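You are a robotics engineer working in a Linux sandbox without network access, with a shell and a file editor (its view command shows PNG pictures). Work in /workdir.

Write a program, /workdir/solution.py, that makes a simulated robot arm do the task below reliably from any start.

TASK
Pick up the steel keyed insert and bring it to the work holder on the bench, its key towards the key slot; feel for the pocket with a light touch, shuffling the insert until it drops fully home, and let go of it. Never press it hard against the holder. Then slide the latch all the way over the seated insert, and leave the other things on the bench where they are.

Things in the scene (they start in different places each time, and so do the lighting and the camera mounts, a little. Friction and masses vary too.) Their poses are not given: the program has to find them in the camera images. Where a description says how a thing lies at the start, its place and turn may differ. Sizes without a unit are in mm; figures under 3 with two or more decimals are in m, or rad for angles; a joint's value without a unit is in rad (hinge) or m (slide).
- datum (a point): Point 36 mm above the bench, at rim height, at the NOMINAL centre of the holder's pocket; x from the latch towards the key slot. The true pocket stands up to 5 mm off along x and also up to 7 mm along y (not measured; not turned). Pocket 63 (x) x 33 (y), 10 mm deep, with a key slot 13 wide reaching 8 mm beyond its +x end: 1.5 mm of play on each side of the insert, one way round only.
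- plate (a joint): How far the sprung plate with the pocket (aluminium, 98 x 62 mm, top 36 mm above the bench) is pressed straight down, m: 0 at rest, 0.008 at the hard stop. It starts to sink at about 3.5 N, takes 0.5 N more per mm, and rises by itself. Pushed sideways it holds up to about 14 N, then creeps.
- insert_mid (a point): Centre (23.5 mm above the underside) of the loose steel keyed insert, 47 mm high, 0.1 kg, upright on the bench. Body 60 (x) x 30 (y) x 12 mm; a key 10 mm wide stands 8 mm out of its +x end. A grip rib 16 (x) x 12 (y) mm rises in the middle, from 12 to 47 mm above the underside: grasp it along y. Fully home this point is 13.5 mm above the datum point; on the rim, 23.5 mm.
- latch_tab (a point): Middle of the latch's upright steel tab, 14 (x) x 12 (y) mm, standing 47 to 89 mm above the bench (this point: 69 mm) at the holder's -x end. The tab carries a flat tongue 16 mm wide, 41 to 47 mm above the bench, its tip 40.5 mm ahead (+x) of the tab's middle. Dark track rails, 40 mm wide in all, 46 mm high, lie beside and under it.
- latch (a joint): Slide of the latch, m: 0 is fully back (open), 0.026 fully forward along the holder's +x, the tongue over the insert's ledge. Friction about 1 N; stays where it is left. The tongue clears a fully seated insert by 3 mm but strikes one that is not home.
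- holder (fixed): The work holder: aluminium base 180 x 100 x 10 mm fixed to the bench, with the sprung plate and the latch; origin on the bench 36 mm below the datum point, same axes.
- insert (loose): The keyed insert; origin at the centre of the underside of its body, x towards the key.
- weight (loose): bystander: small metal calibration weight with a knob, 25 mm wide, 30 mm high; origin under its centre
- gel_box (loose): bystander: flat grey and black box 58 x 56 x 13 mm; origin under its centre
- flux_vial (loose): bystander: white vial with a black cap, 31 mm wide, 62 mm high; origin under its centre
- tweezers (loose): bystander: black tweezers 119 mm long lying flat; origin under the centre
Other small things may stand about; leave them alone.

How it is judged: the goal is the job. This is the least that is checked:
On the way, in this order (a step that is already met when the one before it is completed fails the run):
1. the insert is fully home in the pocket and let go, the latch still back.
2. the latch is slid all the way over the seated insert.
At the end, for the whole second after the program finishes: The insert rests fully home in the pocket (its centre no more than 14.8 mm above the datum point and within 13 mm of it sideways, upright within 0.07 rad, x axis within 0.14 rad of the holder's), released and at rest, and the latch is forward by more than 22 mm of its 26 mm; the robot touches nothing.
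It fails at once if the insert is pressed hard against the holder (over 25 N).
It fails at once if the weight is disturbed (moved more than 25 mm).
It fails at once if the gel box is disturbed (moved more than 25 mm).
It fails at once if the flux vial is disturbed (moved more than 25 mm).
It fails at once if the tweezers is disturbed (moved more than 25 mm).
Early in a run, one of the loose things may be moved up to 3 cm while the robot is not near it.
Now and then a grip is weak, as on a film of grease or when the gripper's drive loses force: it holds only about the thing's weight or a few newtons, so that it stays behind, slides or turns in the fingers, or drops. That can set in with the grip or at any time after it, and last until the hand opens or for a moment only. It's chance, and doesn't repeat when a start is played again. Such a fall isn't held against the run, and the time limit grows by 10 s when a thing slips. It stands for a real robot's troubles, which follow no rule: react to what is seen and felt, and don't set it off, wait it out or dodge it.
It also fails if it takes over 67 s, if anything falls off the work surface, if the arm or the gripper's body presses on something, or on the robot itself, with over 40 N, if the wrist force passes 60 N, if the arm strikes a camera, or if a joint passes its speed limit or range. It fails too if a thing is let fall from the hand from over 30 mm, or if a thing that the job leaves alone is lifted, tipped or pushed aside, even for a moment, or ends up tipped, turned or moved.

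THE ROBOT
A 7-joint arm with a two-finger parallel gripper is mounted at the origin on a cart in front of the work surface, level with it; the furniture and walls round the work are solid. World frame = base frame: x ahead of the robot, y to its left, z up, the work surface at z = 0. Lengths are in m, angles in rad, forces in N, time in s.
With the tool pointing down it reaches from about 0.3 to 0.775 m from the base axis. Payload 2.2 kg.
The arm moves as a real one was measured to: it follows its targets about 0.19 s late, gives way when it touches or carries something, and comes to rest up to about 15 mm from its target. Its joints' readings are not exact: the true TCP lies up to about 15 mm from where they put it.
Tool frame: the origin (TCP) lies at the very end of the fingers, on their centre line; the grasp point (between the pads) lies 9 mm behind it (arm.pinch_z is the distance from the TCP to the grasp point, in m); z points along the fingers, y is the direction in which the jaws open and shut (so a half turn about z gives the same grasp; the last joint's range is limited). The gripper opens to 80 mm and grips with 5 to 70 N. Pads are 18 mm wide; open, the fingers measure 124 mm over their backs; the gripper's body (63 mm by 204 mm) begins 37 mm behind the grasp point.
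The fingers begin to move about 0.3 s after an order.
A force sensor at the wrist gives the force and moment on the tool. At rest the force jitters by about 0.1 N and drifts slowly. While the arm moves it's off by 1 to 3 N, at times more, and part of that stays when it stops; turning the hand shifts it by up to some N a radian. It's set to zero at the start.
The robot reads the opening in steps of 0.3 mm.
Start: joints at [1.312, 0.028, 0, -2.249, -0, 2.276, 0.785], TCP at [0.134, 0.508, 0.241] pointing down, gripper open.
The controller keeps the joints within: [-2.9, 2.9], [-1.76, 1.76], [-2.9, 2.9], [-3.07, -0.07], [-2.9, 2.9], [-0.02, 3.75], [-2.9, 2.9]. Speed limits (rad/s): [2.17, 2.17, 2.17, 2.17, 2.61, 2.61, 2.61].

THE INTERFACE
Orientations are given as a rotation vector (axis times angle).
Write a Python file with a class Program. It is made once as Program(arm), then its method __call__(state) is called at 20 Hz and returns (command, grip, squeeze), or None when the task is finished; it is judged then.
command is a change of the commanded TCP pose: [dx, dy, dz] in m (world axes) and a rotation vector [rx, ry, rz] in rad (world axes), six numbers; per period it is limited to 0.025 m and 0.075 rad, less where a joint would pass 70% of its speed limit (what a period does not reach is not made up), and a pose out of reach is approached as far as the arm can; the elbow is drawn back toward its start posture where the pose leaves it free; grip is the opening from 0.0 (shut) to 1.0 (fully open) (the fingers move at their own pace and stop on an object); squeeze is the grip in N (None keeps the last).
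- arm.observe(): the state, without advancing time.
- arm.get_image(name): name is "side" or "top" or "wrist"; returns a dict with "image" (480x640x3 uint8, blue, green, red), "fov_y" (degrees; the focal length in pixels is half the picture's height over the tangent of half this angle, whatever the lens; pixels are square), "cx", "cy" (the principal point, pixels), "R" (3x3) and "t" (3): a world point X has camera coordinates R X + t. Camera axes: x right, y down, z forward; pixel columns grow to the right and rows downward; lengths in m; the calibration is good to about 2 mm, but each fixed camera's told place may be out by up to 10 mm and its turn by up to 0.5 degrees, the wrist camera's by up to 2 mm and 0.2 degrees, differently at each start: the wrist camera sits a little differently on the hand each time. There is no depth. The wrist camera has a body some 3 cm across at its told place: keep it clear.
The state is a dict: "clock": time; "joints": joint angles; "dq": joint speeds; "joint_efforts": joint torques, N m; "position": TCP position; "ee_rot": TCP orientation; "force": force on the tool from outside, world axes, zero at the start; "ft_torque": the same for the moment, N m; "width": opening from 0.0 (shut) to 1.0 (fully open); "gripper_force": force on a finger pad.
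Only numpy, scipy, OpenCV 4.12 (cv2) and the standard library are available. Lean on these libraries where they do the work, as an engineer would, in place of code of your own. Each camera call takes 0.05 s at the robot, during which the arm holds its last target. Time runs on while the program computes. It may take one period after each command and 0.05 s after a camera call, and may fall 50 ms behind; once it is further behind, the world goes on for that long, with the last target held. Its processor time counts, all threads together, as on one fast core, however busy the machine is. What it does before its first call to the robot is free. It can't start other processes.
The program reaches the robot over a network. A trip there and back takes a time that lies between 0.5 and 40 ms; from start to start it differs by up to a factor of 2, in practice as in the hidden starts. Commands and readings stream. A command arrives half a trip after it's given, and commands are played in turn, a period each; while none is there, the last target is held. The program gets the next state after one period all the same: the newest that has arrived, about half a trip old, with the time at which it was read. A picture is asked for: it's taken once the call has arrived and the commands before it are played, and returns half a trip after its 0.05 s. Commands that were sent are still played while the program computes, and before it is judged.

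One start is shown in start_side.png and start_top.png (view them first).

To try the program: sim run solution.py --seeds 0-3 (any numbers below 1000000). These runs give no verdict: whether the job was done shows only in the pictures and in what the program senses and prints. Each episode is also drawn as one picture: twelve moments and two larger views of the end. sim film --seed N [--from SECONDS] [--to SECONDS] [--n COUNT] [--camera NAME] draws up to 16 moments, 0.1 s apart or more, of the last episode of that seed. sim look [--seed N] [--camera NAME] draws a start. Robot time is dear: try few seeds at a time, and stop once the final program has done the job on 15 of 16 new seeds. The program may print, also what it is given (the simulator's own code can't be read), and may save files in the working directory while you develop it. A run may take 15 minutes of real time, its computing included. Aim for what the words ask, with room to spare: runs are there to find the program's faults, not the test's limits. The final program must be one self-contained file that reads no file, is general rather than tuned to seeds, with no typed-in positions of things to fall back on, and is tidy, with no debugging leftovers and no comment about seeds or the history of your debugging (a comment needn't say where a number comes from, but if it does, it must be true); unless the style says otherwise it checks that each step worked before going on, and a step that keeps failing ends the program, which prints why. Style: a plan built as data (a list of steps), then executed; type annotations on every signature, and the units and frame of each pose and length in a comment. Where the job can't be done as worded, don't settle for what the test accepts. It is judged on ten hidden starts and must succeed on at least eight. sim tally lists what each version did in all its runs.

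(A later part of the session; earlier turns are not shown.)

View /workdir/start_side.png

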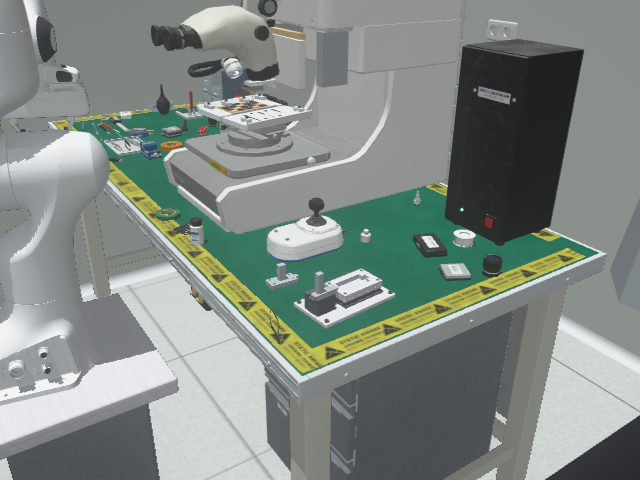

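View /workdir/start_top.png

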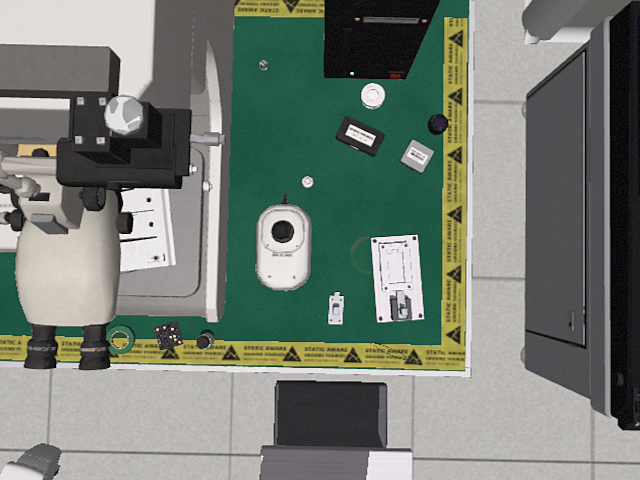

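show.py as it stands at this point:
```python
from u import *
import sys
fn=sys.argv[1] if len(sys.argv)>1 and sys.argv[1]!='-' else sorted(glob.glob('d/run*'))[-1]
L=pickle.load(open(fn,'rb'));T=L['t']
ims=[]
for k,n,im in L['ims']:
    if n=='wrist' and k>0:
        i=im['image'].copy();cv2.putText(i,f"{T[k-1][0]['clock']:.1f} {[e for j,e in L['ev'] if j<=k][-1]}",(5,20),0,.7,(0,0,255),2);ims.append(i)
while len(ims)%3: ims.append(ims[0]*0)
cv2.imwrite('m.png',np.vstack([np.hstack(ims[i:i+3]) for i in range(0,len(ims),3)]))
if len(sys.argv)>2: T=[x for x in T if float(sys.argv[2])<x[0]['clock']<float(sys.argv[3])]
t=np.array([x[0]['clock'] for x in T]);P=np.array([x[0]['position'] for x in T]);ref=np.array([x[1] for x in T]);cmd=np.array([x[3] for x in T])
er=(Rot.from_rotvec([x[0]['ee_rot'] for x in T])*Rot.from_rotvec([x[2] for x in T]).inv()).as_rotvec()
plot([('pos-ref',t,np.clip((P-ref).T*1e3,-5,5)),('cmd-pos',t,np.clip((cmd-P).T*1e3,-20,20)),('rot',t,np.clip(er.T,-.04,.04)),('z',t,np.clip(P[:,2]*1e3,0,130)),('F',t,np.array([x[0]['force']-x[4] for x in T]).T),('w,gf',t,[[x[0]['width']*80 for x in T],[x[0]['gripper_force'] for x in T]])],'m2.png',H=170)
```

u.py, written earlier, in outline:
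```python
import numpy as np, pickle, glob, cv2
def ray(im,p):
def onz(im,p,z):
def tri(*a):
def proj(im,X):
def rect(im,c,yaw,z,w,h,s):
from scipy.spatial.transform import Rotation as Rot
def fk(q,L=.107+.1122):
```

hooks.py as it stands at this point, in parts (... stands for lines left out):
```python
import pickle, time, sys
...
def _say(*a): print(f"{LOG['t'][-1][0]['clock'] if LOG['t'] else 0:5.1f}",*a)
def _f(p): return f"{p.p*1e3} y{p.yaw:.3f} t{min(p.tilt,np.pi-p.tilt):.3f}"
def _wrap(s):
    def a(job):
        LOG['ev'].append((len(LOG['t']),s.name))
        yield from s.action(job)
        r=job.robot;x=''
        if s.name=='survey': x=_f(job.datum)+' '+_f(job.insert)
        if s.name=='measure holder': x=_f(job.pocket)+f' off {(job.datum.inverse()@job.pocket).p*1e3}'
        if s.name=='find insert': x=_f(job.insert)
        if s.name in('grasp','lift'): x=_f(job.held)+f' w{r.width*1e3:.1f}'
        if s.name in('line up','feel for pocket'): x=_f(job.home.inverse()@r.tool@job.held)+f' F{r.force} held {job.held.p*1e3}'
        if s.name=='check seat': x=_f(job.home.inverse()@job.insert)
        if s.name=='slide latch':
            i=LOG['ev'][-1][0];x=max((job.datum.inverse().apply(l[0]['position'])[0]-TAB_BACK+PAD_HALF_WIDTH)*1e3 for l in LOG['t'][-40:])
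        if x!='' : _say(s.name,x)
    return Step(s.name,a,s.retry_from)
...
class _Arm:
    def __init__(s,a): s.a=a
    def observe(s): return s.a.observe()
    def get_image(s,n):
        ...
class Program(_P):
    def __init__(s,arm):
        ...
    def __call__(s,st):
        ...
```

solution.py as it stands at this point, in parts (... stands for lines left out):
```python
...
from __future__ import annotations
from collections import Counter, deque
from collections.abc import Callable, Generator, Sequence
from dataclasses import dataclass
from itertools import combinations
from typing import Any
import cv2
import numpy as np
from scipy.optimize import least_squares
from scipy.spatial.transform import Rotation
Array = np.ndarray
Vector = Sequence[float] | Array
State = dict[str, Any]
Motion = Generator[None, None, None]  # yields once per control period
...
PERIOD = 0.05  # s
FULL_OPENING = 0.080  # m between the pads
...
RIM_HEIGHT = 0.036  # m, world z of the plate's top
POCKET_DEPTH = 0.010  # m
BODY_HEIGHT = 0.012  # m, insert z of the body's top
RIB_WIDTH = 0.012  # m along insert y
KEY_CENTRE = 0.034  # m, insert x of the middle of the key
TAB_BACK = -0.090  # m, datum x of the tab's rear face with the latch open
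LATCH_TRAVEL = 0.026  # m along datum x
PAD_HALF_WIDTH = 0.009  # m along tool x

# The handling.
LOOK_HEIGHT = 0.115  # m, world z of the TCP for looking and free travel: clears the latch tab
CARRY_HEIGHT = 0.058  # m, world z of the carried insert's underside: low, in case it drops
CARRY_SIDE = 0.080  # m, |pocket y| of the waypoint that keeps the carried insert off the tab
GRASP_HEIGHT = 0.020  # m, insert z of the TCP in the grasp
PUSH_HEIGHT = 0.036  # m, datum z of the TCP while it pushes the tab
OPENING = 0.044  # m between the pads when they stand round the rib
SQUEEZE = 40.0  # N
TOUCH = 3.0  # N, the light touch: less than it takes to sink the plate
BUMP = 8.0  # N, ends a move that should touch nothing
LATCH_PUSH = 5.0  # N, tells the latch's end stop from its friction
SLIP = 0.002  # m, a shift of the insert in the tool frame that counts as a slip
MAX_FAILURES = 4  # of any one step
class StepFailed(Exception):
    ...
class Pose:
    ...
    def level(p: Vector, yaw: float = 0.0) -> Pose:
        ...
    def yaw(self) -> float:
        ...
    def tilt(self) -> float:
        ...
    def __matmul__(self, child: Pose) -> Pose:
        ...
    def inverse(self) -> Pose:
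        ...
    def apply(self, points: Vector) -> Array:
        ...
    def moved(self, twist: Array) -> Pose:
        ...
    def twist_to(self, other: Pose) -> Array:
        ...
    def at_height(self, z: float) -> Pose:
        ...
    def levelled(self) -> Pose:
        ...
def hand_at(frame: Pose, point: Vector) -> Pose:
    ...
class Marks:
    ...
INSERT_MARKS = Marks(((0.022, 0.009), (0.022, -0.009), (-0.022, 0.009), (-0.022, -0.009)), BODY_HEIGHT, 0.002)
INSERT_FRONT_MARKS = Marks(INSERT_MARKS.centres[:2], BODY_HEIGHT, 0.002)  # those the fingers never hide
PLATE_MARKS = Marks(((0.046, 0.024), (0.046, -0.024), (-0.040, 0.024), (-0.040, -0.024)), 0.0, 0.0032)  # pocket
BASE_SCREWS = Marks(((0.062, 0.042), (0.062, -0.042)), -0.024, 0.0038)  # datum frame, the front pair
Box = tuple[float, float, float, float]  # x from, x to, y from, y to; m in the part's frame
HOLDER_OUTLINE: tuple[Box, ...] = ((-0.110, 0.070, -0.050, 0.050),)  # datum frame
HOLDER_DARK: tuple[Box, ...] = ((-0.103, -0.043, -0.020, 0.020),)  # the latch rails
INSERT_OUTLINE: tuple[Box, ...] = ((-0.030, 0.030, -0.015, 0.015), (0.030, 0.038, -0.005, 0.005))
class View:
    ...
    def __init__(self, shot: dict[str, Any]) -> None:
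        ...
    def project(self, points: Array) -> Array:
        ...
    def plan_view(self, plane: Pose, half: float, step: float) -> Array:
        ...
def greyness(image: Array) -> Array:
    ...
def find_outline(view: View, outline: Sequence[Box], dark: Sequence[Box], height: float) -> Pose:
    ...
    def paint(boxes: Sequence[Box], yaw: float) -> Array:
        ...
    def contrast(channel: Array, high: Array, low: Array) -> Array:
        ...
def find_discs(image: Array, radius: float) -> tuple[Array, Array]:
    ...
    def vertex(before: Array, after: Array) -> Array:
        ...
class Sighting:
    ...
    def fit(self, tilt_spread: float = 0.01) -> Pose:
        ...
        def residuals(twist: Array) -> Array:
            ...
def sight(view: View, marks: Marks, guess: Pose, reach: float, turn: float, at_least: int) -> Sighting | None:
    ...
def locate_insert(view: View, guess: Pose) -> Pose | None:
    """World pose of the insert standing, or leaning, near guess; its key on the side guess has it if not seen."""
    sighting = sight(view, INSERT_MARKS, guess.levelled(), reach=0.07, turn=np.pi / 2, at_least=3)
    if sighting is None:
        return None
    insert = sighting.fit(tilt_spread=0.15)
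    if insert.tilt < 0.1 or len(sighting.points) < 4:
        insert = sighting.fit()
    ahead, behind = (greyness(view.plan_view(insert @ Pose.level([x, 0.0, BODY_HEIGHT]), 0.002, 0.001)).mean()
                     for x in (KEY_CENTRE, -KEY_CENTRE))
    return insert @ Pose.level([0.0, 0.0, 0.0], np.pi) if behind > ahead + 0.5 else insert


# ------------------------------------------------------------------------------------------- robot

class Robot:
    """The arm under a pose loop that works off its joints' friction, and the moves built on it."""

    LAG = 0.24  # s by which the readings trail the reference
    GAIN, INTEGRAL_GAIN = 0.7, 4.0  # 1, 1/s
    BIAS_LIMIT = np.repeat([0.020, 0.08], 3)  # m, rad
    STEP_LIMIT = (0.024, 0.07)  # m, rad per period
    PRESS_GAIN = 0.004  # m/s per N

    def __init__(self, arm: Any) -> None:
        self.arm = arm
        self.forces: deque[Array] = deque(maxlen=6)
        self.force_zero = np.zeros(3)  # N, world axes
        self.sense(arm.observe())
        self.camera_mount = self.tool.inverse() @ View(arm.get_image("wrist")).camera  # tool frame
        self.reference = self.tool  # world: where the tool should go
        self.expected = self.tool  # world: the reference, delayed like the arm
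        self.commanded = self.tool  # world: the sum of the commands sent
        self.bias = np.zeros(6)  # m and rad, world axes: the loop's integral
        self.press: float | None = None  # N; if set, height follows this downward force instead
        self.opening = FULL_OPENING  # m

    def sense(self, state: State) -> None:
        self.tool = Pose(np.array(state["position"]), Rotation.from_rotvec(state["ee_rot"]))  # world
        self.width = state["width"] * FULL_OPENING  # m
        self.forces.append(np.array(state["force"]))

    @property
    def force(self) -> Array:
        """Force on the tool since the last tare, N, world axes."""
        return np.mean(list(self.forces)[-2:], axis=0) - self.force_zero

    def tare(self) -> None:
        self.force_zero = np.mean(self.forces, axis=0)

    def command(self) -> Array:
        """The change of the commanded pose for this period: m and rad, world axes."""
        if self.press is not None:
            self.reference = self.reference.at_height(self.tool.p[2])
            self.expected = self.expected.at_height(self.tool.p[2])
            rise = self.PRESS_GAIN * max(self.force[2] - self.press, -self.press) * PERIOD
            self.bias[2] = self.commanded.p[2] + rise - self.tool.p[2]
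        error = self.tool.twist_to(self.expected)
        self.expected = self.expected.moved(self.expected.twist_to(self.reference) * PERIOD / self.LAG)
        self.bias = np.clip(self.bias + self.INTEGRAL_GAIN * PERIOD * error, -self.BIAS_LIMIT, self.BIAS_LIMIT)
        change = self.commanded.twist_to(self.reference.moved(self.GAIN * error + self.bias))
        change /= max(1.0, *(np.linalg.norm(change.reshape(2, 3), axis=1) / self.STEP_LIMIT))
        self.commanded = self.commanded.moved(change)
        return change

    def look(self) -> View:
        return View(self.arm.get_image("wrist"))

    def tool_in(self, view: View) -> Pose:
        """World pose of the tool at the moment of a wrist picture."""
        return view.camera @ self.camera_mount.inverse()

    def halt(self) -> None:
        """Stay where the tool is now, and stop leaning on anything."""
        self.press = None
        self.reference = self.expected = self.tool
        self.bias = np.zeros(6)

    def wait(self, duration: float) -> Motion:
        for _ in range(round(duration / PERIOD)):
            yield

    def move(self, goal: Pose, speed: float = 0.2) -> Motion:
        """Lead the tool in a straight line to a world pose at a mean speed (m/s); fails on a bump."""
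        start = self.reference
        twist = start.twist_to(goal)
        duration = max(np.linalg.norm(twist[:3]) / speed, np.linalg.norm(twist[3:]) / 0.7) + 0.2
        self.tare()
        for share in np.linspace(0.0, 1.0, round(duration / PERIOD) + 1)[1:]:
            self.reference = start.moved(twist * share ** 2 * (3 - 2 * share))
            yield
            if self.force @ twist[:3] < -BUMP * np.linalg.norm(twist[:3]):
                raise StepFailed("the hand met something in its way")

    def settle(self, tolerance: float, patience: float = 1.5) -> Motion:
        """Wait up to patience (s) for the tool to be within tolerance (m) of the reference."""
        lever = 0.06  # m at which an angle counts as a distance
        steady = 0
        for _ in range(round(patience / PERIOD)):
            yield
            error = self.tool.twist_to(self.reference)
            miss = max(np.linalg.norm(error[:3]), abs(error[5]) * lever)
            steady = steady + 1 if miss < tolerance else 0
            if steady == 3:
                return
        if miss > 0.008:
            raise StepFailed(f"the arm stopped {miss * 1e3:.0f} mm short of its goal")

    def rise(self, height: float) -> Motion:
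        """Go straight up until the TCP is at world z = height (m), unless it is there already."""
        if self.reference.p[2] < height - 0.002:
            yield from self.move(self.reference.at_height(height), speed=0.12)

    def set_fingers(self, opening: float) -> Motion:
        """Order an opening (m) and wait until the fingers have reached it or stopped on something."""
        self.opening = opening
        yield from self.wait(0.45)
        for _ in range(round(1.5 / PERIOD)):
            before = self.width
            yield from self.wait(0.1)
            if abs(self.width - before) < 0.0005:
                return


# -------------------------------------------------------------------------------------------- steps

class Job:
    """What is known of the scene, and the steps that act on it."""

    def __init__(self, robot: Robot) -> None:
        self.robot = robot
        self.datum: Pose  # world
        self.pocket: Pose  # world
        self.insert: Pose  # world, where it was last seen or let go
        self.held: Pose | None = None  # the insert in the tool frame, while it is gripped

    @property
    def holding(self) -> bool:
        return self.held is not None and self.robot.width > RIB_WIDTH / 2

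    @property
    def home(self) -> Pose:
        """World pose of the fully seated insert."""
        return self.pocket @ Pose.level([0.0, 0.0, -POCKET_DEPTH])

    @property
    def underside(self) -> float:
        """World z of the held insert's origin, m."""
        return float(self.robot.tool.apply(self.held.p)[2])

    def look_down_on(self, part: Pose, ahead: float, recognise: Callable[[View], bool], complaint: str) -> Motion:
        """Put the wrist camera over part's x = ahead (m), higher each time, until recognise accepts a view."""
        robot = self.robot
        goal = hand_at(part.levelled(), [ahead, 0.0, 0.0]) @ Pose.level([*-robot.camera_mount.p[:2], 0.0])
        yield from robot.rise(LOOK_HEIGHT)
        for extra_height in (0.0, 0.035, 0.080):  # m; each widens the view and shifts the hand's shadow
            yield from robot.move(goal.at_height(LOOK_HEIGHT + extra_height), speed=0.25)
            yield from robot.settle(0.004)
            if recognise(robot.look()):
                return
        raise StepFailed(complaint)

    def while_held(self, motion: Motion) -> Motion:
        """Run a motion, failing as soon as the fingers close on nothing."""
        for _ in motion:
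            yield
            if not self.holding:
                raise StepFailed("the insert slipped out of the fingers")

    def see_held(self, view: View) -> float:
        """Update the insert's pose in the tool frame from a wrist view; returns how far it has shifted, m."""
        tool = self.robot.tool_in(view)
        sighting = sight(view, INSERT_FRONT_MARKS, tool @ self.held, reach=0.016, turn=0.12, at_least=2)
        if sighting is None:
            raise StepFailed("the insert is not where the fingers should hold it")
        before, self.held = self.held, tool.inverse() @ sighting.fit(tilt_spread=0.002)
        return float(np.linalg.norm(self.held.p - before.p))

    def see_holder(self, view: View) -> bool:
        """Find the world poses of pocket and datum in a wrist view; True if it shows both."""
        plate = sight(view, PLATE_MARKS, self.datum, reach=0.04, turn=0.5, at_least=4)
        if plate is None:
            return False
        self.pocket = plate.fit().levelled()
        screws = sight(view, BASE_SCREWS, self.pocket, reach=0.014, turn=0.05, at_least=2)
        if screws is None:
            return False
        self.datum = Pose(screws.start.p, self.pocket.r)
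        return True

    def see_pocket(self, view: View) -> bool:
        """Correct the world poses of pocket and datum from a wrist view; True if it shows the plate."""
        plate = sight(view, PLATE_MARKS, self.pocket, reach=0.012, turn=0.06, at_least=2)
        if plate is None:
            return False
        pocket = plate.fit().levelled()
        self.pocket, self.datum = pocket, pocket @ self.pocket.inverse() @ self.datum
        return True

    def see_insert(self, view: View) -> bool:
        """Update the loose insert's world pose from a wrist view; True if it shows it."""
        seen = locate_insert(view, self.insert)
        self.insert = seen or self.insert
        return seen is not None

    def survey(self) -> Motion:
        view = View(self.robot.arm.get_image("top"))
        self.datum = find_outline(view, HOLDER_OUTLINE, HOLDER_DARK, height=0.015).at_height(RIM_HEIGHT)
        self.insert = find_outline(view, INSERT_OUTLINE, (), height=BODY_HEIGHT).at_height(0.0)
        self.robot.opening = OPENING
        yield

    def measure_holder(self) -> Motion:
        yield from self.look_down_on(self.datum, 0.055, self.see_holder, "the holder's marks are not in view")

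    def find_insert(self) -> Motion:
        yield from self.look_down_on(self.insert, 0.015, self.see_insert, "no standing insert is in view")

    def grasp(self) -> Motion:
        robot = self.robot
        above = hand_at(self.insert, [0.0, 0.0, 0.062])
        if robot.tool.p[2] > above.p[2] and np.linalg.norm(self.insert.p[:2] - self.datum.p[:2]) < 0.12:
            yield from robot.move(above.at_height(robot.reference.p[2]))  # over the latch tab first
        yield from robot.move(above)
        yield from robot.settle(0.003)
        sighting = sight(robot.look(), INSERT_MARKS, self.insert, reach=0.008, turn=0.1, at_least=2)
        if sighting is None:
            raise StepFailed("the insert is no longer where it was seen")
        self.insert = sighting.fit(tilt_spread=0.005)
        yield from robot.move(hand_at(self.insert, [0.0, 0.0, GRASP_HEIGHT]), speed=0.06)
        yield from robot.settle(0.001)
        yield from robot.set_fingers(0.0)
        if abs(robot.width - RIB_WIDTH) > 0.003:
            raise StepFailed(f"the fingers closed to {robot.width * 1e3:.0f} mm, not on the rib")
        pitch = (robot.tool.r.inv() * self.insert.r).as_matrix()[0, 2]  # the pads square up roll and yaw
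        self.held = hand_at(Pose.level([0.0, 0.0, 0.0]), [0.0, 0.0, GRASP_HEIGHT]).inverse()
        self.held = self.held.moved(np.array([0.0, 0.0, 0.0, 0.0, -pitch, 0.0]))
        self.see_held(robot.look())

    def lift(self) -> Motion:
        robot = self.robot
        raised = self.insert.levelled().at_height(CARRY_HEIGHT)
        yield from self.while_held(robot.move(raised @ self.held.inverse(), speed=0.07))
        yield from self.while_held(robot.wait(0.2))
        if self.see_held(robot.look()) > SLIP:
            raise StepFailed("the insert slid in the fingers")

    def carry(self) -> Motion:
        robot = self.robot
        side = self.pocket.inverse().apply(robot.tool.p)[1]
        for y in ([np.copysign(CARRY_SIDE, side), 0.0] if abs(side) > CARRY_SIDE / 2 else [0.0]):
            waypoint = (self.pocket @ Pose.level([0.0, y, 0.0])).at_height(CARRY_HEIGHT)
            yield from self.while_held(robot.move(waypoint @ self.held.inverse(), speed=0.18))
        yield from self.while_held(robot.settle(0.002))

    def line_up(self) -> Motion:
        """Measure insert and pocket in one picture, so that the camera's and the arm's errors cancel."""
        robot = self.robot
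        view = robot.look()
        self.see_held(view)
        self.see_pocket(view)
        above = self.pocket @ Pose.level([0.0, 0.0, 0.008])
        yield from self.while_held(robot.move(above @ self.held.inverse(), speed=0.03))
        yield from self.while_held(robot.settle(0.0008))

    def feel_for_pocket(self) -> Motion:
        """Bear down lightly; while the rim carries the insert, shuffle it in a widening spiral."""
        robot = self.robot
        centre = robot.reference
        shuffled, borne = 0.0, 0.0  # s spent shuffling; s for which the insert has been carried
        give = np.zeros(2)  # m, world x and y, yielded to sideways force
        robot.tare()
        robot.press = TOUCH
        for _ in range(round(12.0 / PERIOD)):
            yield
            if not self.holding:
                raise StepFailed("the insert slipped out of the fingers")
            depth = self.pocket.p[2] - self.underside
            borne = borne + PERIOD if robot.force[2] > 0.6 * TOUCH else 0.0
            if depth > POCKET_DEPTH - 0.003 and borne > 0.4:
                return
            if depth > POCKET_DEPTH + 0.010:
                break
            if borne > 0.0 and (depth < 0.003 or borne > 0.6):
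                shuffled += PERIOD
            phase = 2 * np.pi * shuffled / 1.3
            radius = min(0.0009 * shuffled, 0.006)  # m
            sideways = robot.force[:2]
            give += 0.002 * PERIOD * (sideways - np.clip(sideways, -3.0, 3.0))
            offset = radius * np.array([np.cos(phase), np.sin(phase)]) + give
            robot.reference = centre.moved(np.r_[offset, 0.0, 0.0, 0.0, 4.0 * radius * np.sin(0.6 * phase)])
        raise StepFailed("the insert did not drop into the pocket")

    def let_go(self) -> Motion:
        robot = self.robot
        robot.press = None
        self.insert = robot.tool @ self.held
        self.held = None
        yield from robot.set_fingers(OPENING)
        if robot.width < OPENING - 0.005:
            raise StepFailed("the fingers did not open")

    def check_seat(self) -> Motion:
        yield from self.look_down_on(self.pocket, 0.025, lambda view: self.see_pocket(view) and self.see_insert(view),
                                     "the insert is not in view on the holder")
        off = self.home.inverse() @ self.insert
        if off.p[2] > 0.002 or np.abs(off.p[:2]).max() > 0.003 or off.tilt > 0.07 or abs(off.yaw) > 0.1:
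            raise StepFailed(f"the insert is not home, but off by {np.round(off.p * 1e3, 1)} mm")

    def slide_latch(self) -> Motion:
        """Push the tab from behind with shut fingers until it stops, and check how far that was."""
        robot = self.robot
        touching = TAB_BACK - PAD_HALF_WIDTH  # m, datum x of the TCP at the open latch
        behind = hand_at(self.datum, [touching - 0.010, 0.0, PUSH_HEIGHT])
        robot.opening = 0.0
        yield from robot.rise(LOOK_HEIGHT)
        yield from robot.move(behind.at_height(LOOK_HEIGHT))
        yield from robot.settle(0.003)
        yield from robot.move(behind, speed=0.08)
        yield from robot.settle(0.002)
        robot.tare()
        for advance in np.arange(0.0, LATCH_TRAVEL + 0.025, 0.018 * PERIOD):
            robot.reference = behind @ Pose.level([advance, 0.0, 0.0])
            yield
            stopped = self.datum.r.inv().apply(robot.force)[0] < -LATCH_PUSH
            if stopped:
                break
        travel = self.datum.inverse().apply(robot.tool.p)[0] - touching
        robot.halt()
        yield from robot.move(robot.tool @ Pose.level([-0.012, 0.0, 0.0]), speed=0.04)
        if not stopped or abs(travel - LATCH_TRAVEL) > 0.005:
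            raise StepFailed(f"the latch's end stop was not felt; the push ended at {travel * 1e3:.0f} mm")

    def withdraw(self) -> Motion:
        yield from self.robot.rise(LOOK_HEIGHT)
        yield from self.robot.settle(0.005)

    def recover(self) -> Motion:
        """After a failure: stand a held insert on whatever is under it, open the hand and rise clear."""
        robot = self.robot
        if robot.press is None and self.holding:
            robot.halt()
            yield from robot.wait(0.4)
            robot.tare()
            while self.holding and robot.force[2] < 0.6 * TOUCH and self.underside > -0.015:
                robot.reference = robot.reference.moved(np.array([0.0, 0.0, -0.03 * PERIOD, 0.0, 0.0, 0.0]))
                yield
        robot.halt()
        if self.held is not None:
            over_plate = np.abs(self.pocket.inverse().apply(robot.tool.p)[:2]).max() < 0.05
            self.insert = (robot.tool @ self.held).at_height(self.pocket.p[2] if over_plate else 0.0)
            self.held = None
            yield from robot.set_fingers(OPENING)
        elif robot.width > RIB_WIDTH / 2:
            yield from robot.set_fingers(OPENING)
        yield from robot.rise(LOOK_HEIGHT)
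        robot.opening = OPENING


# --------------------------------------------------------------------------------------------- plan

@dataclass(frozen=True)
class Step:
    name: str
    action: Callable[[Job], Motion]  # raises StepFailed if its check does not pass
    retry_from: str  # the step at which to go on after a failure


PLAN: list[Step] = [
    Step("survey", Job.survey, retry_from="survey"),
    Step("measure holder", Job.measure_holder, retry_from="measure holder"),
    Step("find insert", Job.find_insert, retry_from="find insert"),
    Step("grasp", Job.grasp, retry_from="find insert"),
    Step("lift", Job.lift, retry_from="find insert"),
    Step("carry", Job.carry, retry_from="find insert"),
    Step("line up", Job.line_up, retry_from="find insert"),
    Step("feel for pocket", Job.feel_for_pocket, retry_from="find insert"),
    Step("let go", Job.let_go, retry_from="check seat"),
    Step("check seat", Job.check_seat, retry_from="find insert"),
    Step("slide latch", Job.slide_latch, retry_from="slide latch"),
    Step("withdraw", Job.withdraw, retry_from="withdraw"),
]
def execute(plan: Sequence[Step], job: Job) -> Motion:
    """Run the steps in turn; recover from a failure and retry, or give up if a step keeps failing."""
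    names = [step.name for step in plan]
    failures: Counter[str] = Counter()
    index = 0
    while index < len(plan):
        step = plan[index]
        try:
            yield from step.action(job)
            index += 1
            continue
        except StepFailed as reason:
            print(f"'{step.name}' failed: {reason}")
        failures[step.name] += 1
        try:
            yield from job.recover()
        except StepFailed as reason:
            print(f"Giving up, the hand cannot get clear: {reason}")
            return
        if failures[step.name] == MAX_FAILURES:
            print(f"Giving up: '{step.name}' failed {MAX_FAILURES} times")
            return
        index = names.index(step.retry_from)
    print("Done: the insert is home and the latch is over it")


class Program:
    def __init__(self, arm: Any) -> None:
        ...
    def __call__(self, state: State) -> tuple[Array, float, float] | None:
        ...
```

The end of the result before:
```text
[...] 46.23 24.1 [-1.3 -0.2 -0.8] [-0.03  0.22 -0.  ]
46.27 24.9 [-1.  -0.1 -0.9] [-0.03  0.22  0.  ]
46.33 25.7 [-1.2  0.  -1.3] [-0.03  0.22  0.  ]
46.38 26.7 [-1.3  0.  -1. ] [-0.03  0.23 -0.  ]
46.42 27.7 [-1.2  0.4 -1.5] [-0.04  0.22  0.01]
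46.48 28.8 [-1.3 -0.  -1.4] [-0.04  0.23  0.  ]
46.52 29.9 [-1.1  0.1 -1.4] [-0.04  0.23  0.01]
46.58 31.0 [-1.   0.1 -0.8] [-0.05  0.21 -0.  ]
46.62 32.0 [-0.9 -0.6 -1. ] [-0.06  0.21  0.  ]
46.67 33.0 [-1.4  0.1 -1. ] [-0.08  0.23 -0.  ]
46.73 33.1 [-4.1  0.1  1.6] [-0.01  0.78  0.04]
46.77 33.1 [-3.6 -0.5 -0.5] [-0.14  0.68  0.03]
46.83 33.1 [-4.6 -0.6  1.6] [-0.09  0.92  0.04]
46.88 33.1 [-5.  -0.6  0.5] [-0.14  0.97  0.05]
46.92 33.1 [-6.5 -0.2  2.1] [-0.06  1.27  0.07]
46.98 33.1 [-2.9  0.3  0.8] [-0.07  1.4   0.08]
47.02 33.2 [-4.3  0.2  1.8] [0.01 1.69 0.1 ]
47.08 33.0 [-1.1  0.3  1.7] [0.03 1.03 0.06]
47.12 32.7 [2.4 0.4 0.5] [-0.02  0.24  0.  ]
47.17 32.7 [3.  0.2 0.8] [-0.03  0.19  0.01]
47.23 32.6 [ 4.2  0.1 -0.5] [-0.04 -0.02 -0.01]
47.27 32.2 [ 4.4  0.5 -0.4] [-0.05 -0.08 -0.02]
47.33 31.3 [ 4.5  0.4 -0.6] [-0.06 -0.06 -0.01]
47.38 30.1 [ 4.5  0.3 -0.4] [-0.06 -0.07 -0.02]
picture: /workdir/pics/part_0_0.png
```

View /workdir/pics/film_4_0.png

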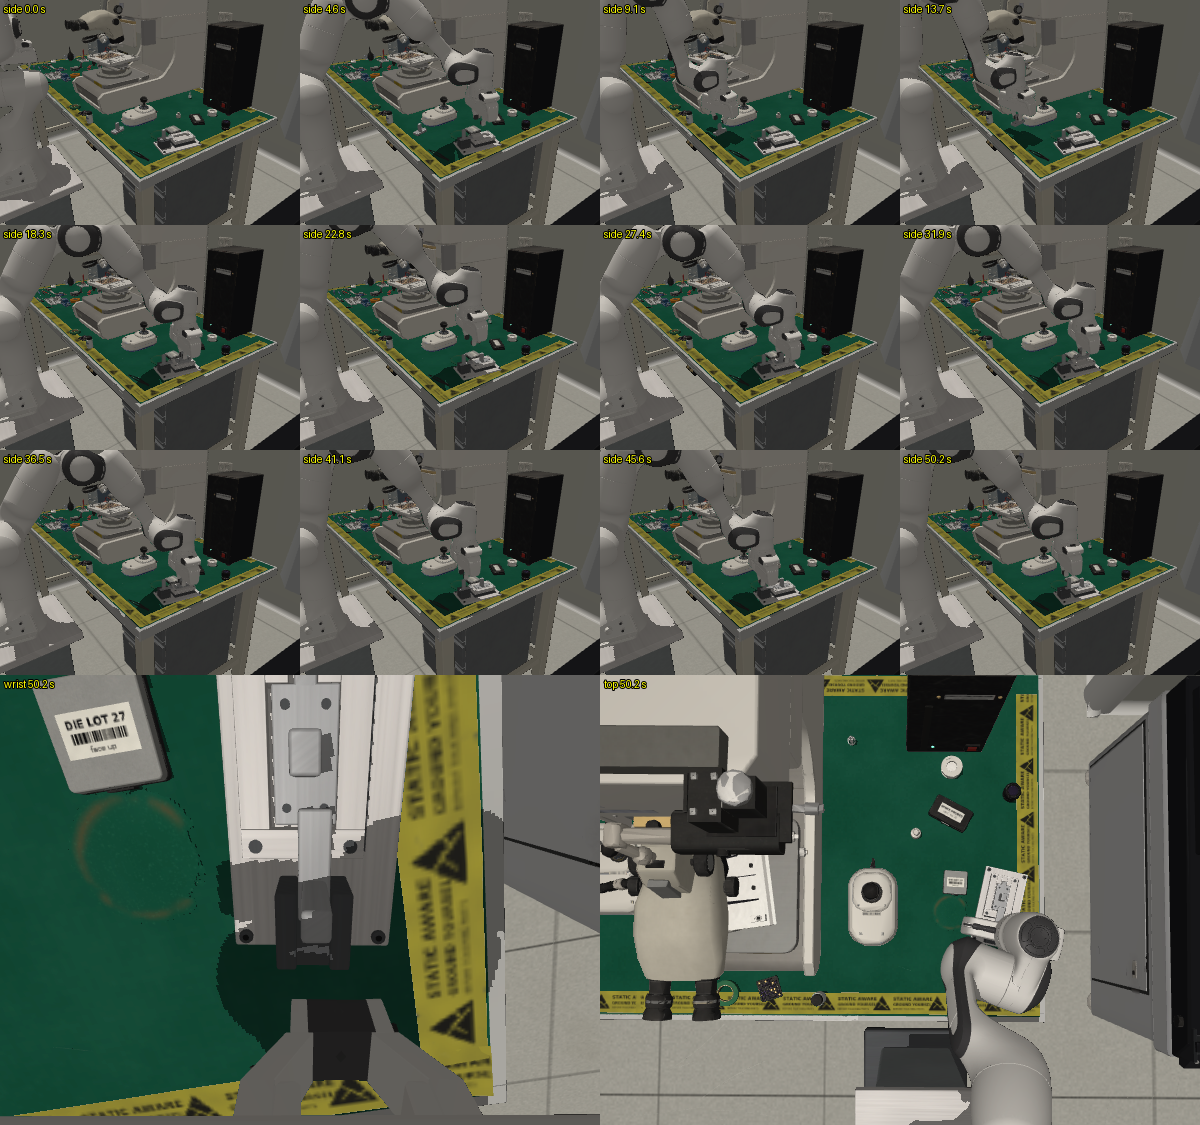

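```bash
cd /workdir; python3 - <<'E'
s=open('solution.py').read()
def rep(a,b,n=1):
    global s
    assert s.count(a)>=1,a
    s=s.replace(a,b)
rep('''    LAG = 0.24  # s by which the readings trail the reference
    GAIN, INTEGRAL_GAIN = 0.7, 4.0  # 1, 1/s
    BIAS_LIMIT = np.repeat([0.020, 0.08], 3)  # m, rad
''','''    LAG = 5  # periods by which the readings trail the commands
    COARSE_GAIN, COARSE_ERROR = 1.6, np.repeat([0.005, 0.025], 3)  # 1/s, on errors up to m and rad
    FINE_GAIN, FINE_ERROR = 3.0, np.repeat([0.001, 0.003], 3)  # likewise; frees a joint that sticks near its goal
    FAST = 0.06  # m/s, above which errors are mostly lag and are not integrated
    BIAS_LIMIT = np.repeat([0.020, 0.08], 3)  # m, rad
''')
rep('''        self.expected = self.tool  # world: the reference, delayed like the arm
''','''        self.trail = deque([self.tool], maxlen=self.LAG + 1)  # world: the latest references
''')
a=s.index('        if self.press is not None:');b=s.index('        change /= max')
s=s[:a]+'''        if self.press is not None:
            self.reference = self.reference.at_height(self.tool.p[2])
        self.trail.append(self.reference)
        if np.linalg.norm(self.reference.p - self.trail[0].p) < self.FAST * self.LAG * PERIOD:
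            error = self.tool.twist_to(self.trail[0])
            self.bias += PERIOD * (self.COARSE_GAIN * np.clip(error, -self.COARSE_ERROR, self.COARSE_ERROR)
                                   + self.FINE_GAIN * np.clip(error, -self.FINE_ERROR, self.FINE_ERROR))
        else:
            self.bias *= 0.85
        if self.press is not None:
            rise = self.PRESS_GAIN * max(self.force[2] - self.press, -self.press) * PERIOD
            self.bias[2] = self.commanded.p[2] + rise - self.tool.p[2]
        self.bias = np.clip(self.bias, -self.BIAS_LIMIT, self.BIAS_LIMIT)
        change = self.commanded.twist_to(self.reference.moved(self.bias))
'''+s[b:]
rep('''        self.reference = self.expected = self.tool
''','''        self.reference = self.tool
        self.trail.clear()
''')
rep('''LOOK_HEIGHT = 0.115  # m, world z of the TCP for looking and free travel: clears the latch tab
CARRY_HEIGHT = 0.058  # m, world z of the carried insert's underside: low, in case it drops
''','''LOOK_HEIGHT = 0.080  # m, datum z of the TCP for looking and free travel: clears the latch tab
CARRY_HEIGHT = 0.022  # m, datum z of the carried insert's underside: low, in case it drops
''')
rep("PAD_HALF_WIDTH = 0.009  # m along tool x","FINGER_HALF_WIDTH = 0.011  # m along tool x, where a finger meets the tab's top edge")
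rep("PAD_HALF_WIDTH","FINGER_HALF_WIDTH")
rep("rise(LOOK_HEIGHT)","rise(self.look_z)");rep("at_height(LOOK_HEIGHT","at_height(self.look_z")
rep("self.insert.levelled().at_height(CARRY_HEIGHT)","self.insert.levelled().at_height(self.datum.p[2] + CARRY_HEIGHT)")
rep("(self.pocket @ Pose.level([0.0, y, 0.0])).at_height(CARRY_HEIGHT)","self.pocket @ Pose.level([0.0, y, CARRY_HEIGHT])")
rep('''    @property
    def underside''','''    @property
    def seated(self) -> bool:
        """Whether the insert, as last seen, lies free and fully home."""
        off = self.home.inverse() @ self.insert
        return self.held is None and np.abs(off.p).max() < 0.0028 and off.tilt < 0.07 and abs(off.yaw) < 0.1

    @property
    def look_z(self) -> float:
        """World z of the TCP for looking and free travel, m."""
        return self.datum.p[2] + LOOK_HEIGHT

    @property
    def underside''')
rep('''        """Update the loose insert's world pose from a wrist view; True if it shows it."""
        seen = locate_insert(view, self.insert)
        self.insert = seen or self.insert
        return seen is not None
''','''        """Update the loose insert's world pose from a wrist view, and the pocket's if it is there; True if seen."""
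        seen = locate_insert(view, self.insert)
        if seen is None:
            return False
        self.insert = seen
        return np.linalg.norm(seen.p - self.home.p) > 0.015 or self.see_pocket(view)
''')
a=s.index('        yield from self.look_down_on(self.pocket, 0.025');b=s.index('    def slide_latch')
s=s[:a]+'''        yield from self.look_down_on(self.pocket, 0.025, self.see_insert, "the insert is not in view on the holder")
        if not self.seated:
            off = self.home.inverse().apply(self.insert.p)
            raise StepFailed(f"the insert is not home, but off by {np.round(off * 1e3, 1)} mm")

'''+s[b:]
rep("self.look_down_on(self.insert, 0.015","self.look_down_on(self.insert, 0.020")
rep("range(round(12.0 / PERIOD))","range(round(11.0 / PERIOD))")
rep('''  # the step at which to go on after a failure
''','''  # the step at which to go on after a failure
    skip_if_seated: bool = False  # an insert that was put down or dropped may already be home
''')
for n in("grasp","lift","carry","line_up","feel_for_pocket"): rep(f'Job.{n}, retry_from="find insert"',f'Job.{n}, retry_from="find insert", skip_if_seated=True')
rep('Job.let_go, retry_from="check seat"','Job.let_go, retry_from="check seat", skip_if_seated=True')
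rep('''            yield from step.action(job)
''','''            if not (step.skip_if_seated and job.seated):
                yield from step.action(job)
''')
a=s.index("        above = self.pocket @ Pose.level([0.0, 0.0, 0.008])");b=s.index("    def feel_for")
s=s[:a]+'''        above = self.pocket @ Pose.level([0.0, 0.0, 0.005])
        yield from self.while_held(robot.move(above @ self.held.inverse(), speed=0.018))
        yield from self.while_held(robot.settle(0.0008, patience=1.2))

'''+s[b:]
rep("robot.settle(0.002))\n\n    def line_up","robot.settle(0.003))\n\n    def line_up")
rep("yield from robot.settle(0.001)\n","yield from robot.settle(0.0015)\n")
rep("            yield from robot.settle(0.004)\n","            yield from robot.settle(0.006)\n")
open('solution.py','w').write(s)
h=open('hooks.py').read().replace('PAD_HALF','FINGER_HALF').replace('s.retry_from)','s.retry_from,s.skip_if_seated)')
h=h.replace("        if x!=''","        if s.name=='withdraw': r.look()\n        if x!=''")
open('hooks.py','w').write(h)
E
cat solution.py hooks.py > dev.py; sim run dev.py --seeds 1-2; python3 show.py
```

View /workdir/m2.png

```text
seed 1: ran (27.97 s, 0.22 s of it while the program computed)
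  peaks (forces smoothed over 0.04 s; joint_speed as a share of its limit): {'wrist_N': 6.39, 'joint_speed': 0.38}
  printed:
      0.3 survey [ 567.82 -107.56   36.  ] y0.175 t0.000 [437.56  56.22   0.  ] y0.349 t0.000
      3.8 measure holder [ 572.58 -129.61   40.94] y0.211 t0.000 off [-5.21 -0.54  0.  ]
      5.7 find insert [471.29  32.01   3.78] y0.336 t0.001
      9.3 grasp [-0.76 -1.1  17.2 ] y0.003 t0.002 w11.6
     10.6 lift [-0.74 -1.03 17.23] y0.000 t0.002 w11.6
     15.2 line up [ 1.79 -0.78 14.46] y-0.001 t0.004 F[ 0.09  0.1  -0.46] held [-1.11 -1.36 17.72]
     17.4 feel for pocket [-0.76  0.54 -0.59] y-0.001 t0.002 F[-0.48 -0.    2.09] held [-1.11 -1.36 17.72]
     20.0 check seat [ 0.69 -1.26 -0.42] y0.005 t0.003
     25.5 slide latch 25.632659077507633
    Done: the insert is home and the latch is over it
    d/run_1799219105.438.pkl
seed 2: ran (29.33 s, 0.34 s of it while the program computed)
  peaks (forces smoothed over 0.04 s; joint_speed as a share of its limit): {'wrist_N': 7.3, 'joint_speed': 0.37}
  printed:
      0.4 survey [ 559.73 -107.56   36.  ] y-0.175 t0.000 [430.22  68.44   0.  ] y0.175 t0.000
      3.8 measure holder [ 554.14 -113.32   39.87] y-0.168 t0.000 off [-3.2   4.18  0.  ]
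      5.8 find insert [442.98  71.04   2.71] y0.246 t0.001
     10.4 grasp [-0.89  0.45 17.93] y0.005 t0.000 w11.6
     11.8 lift [-0.87  0.45 17.9 ] y0.005 t0.000 w11.6
     16.6 line up [ 1.19 -0.05 15.09] y0.001 t0.002 F[0.04 0.   0.12] held [-0.94  0.5  18.08]
     18.8 feel for pocket [ 1.24 -0.42 -0.81] y0.000 t0.003 F[-1.14  0.12  3.18] held [-0.94  0.5  18.08]
     21.4 check seat [ 1.37 -1.24 -0.33] y-0.002 t0.002
     26.8 slide latch 23.834575339629865
    Done: the insert is home and the latch is over it
    d/run_1799219101.919.pkl
seed 1 drawn, picture: /workdir/pics/film_6_1.png
seed 2 drawn, picture: /workdir/pics/film_6_2.png
2 run
```

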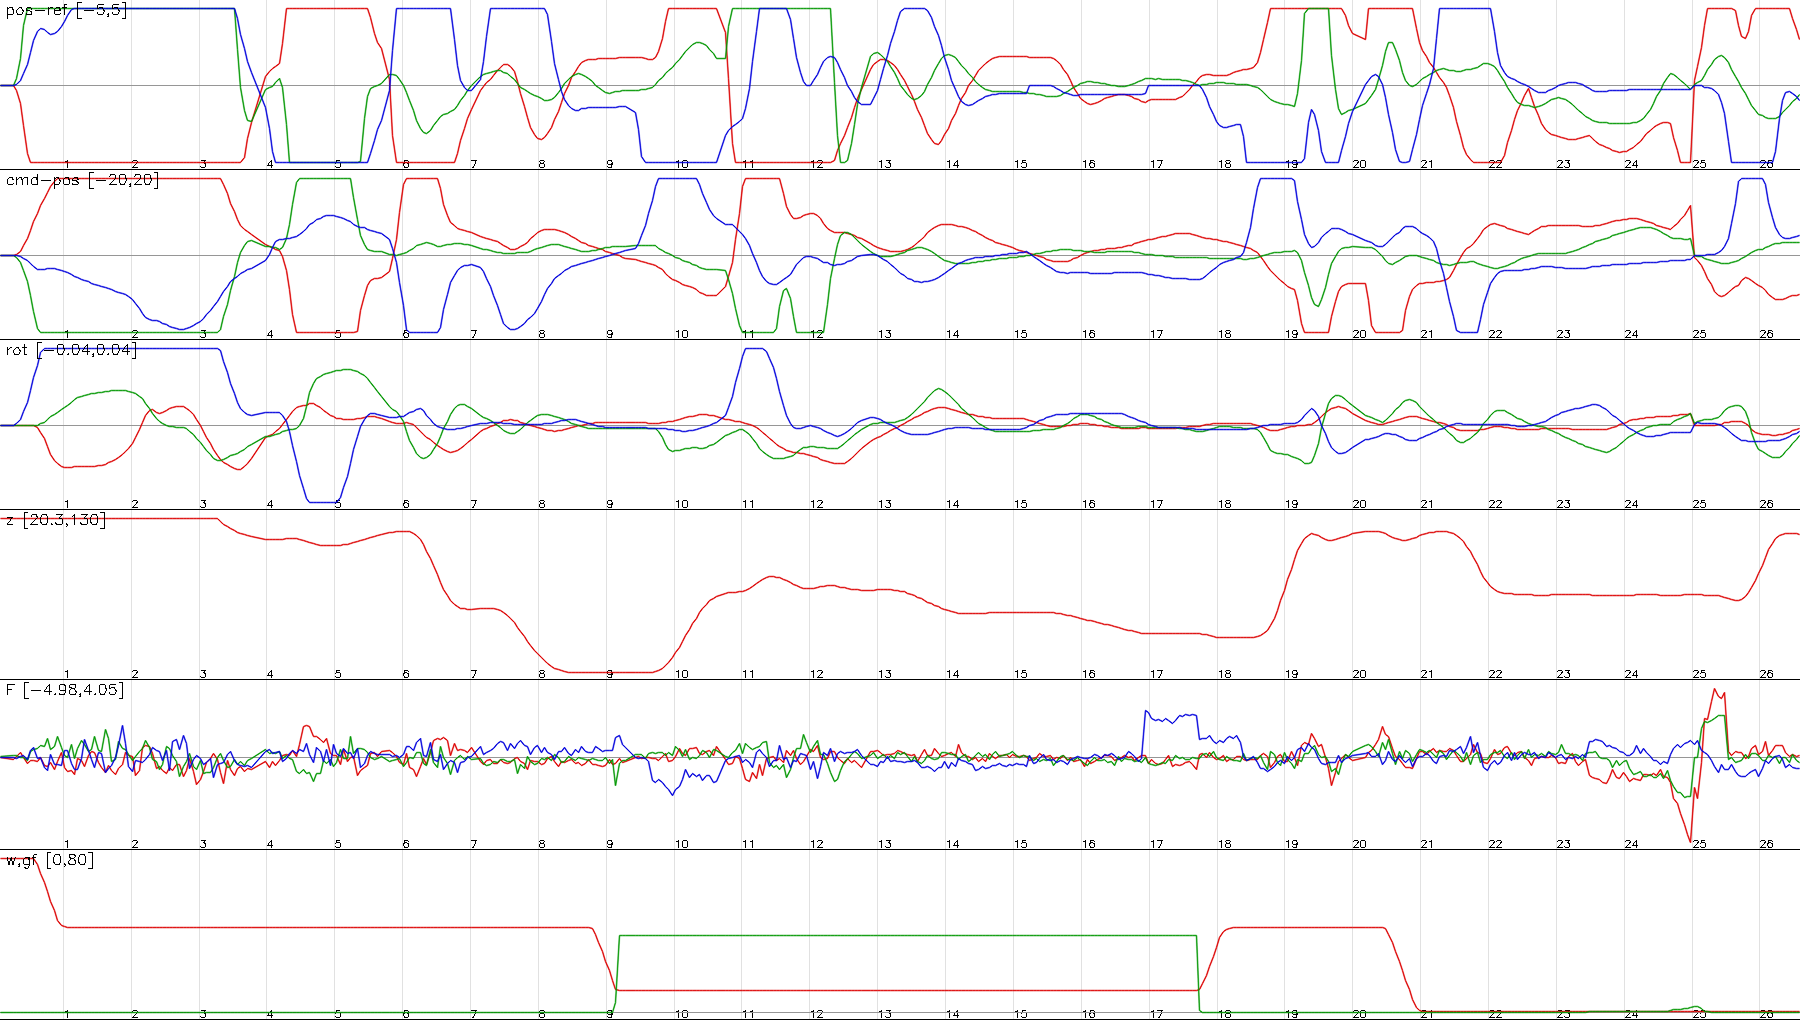

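```bash
cd /workdir; cat > fin.py <<'E'
from u import *
import sys, solution as S
def final(fn):
    L=pickle.load(open(fn,'rb'));w=[S.View(im) for k,n,im in L['ims'] if n=='wrist'];top=S.View(L['ims'][1][2])
    g=S.find_outline(top,S.HOLDER_OUTLINE,S.HOLDER_DARK,.015).at_height(.036)
    j=S.Job(None);j.datum=g
    for v in w[1:]:
        if j.see_holder(v): break
    out=[]
    for v,z in((w[-2],.001),(w[-1],.011)):
        j.see_pocket(v);f=j.pocket if z<.01 else j.datum
        im=v.plan_view(f@S.Pose.level([0,0,z]),.07,.00025);px=lambda x:round((x+70)*4)
        if z<.01: cv2.rectangle(im,(px(-31.5),px(-16.5)),(px(31.5),px(16.5)),(0,0,255))
        else:
            for x in(-42.5,-16.5): cv2.line(im,(px(x),px(-14)),(px(x),px(-5)),(0,0,255))
        out.append(im[160:400,60:520])
    return np.hstack(out)
o=[final(f) for f in sorted(glob.glob('d/run*'))[-int(sys.argv[1]):]]
if len(o)%2:o.append(o[0]*0)
cv2.imwrite('m.png',np.vstack([np.hstack(o[i:i+2]) for i in range(0,len(o),2)]))
E
python3 fin.py 2; cp m.png m3.png
cat > inj1.py <<'E'
_sp=Job.see_pocket
def _bad(s,v):
    ok=_sp(s,v)
    if s.held is not None and not hasattr(s,'inj'):
        s.inj=1;a=np.random.default_rng().uniform(0,6.3);d=[.004*np.cos(a),.004*np.sin(a),0];print('inject',np.array(d)*1e3);s.pocket=s.pocket@Pose.level(d,.02)
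    return ok
Job.see_pocket=_bad
E
cat solution.py hooks.py inj1.py > dev.py; sim run dev.py --seeds 3-5; python3 show.py - 12 28
```

View /workdir/m3.png

View /workdir/m2.png

```text
seed 3: ran (39.38 s, 0.51 s of it while the program computed)
  peaks (forces smoothed over 0.04 s; joint_speed as a share of its limit): {'wrist_N': 6.7, 'joint_speed': 0.44}
  printed:
      0.3 survey [ 539.51 -164.18   36.  ] y0.000 t0.000 [435.11  41.56   0.  ] y-0.349 t0.000
      3.9 measure holder [ 542.42 -165.78   40.38] y0.083 t0.000 off [ 0.64 -3.41  0.  ]
      6.0 find insert [462.72  39.37   4.14] y-0.355 t0.003
     10.9 grasp [-1.93  0.38 18.15] y-0.001 t0.001 w11.6
     12.2 lift [-1.86  0.34 18.04] y-0.000 t0.001 w11.6
    inject [ 3.23 -2.37  0.  ]
     17.0 line up [ 2.87 -0.68 13.82] y0.002 t0.002 F[-0.25 -0.03 -0.05] held [-1.83  0.3  17.99]
    'feel for pocket' failed: the insert did not drop into the pocket
     30.6 find insert [ 543.08 -166.37   29.36] y0.111 t0.002
     31.1 check seat [ 0.84 -0.53 -0.16] y0.029 t0.001
     36.9 slide latch 27.477793519638656
    Done: the insert is home and the latch is over it
    d/run_1799219216.714.pkl
seed 4: ran (53.92 s, 0.41 s of it while the program computed)
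  peaks (forces smoothed over 0.04 s; joint_speed as a share of its limit): {'wrist_N': 8.2, 'joint_speed': 0.44}
  printed:
      0.2 survey [ 616.36 -176.31   36.  ] y-0.175 t0.000 [415.56  66.     0.  ] y0.349 t0.000
      4.1 measure holder [ 627.75 -193.06   39.47] y-0.171 t0.000 off [-2.61 -1.02  0.  ]
      6.4 find insert [446.37  50.6    1.02] y0.417 t0.002
     11.1 grasp [-1.07  0.26 18.29] y-0.001 t0.001 w11.6
     12.5 lift [-1.06  0.27 18.29] y-0.001 t0.001 w11.6
    inject [3.84 1.14 0.  ]
     17.8 line up [ 2.83 -0.17 15.06] y0.005 t0.003 F[-0.03  0.32  0.18] held [-1.11  0.3  18.43]
    'feel for pocket' failed: the insert did not drop into the pocket
     31.4 find insert [ 634.56 -193.99   34.61] y-0.141 t0.200
     36.4 grasp [-2.53  0.28 20.03] y0.015 t0.002 w11.6
     37.2 lift [-2.53  0.3  20.1 ] y0.014 t0.002 w11.6
     40.4 line up [ 1.53 -0.49 14.8 ] y-0.000 t0.007 F[0.2  0.13 0.25] held [-2.54  0.28 20.1 ]
     43.0 feel for pocket [ 0.6  -0.22 -0.43] y-0.001 t0.003 F[-0.28  0.1   2.74] held [-2.54  0.28 20.1 ]
     45.7 check seat [ 0.46 -1.13 -0.43] y-0.002 t0.001
     51.4 slide latch 26.83412217976768
    Done: the insert is home and the latch is over it
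    d/run_1799219217.540.pkl
seed 5: ran (38.58 s, 0.34 s of it while the program computed)
  peaks (forces smoothed over 0.04 s; joint_speed as a share of its limit): {'wrist_N': 8.12, 'joint_speed': 0.37}
  printed:
      0.2 survey [ 588.04 -131.82   36.  ] y0.000 t0.000 [425.33  97.78   0.  ] y0.175 t0.000
      3.9 measure holder [ 594.17 -147.55   39.62] y0.011 t0.000 off [-3.96 -3.45  0.  ]
      6.1 find insert [406.69 104.14   1.2 ] y0.198 t0.001
     10.8 grasp [-0.59  0.7  18.2 ] y0.005 t0.000 w11.6
     12.1 lift [-0.59  0.7  18.22] y0.005 t0.000 w11.6
    inject [ 0.21 -3.99  0.  ]
     17.4 line up [ 2.28 -0.72 14.38] y0.003 t0.004 F[-0.21  0.11 -0.05] held [-0.67  0.7  18.42]
     28.1 feel for pocket [-1.51  3.8  -1.35] y0.025 t0.005 F[1.29 4.43 3.63] held [-0.67  0.7  18.42]
     30.7 check seat [-1.19 -1.43 -0.24] y-0.001 t0.002
     36.1 slide latch 23.166996181085104
    Done: the insert is home and the latch is over it
    d/run_1799219218.281.pkl
seed 3 drawn, picture: /workdir/pics/film_9_3.png
seed 4 drawn, picture: /workdir/pics/film_9_4.png
seed 5 drawn, picture: /workdir/pics/film_9_5.png
3 run
```

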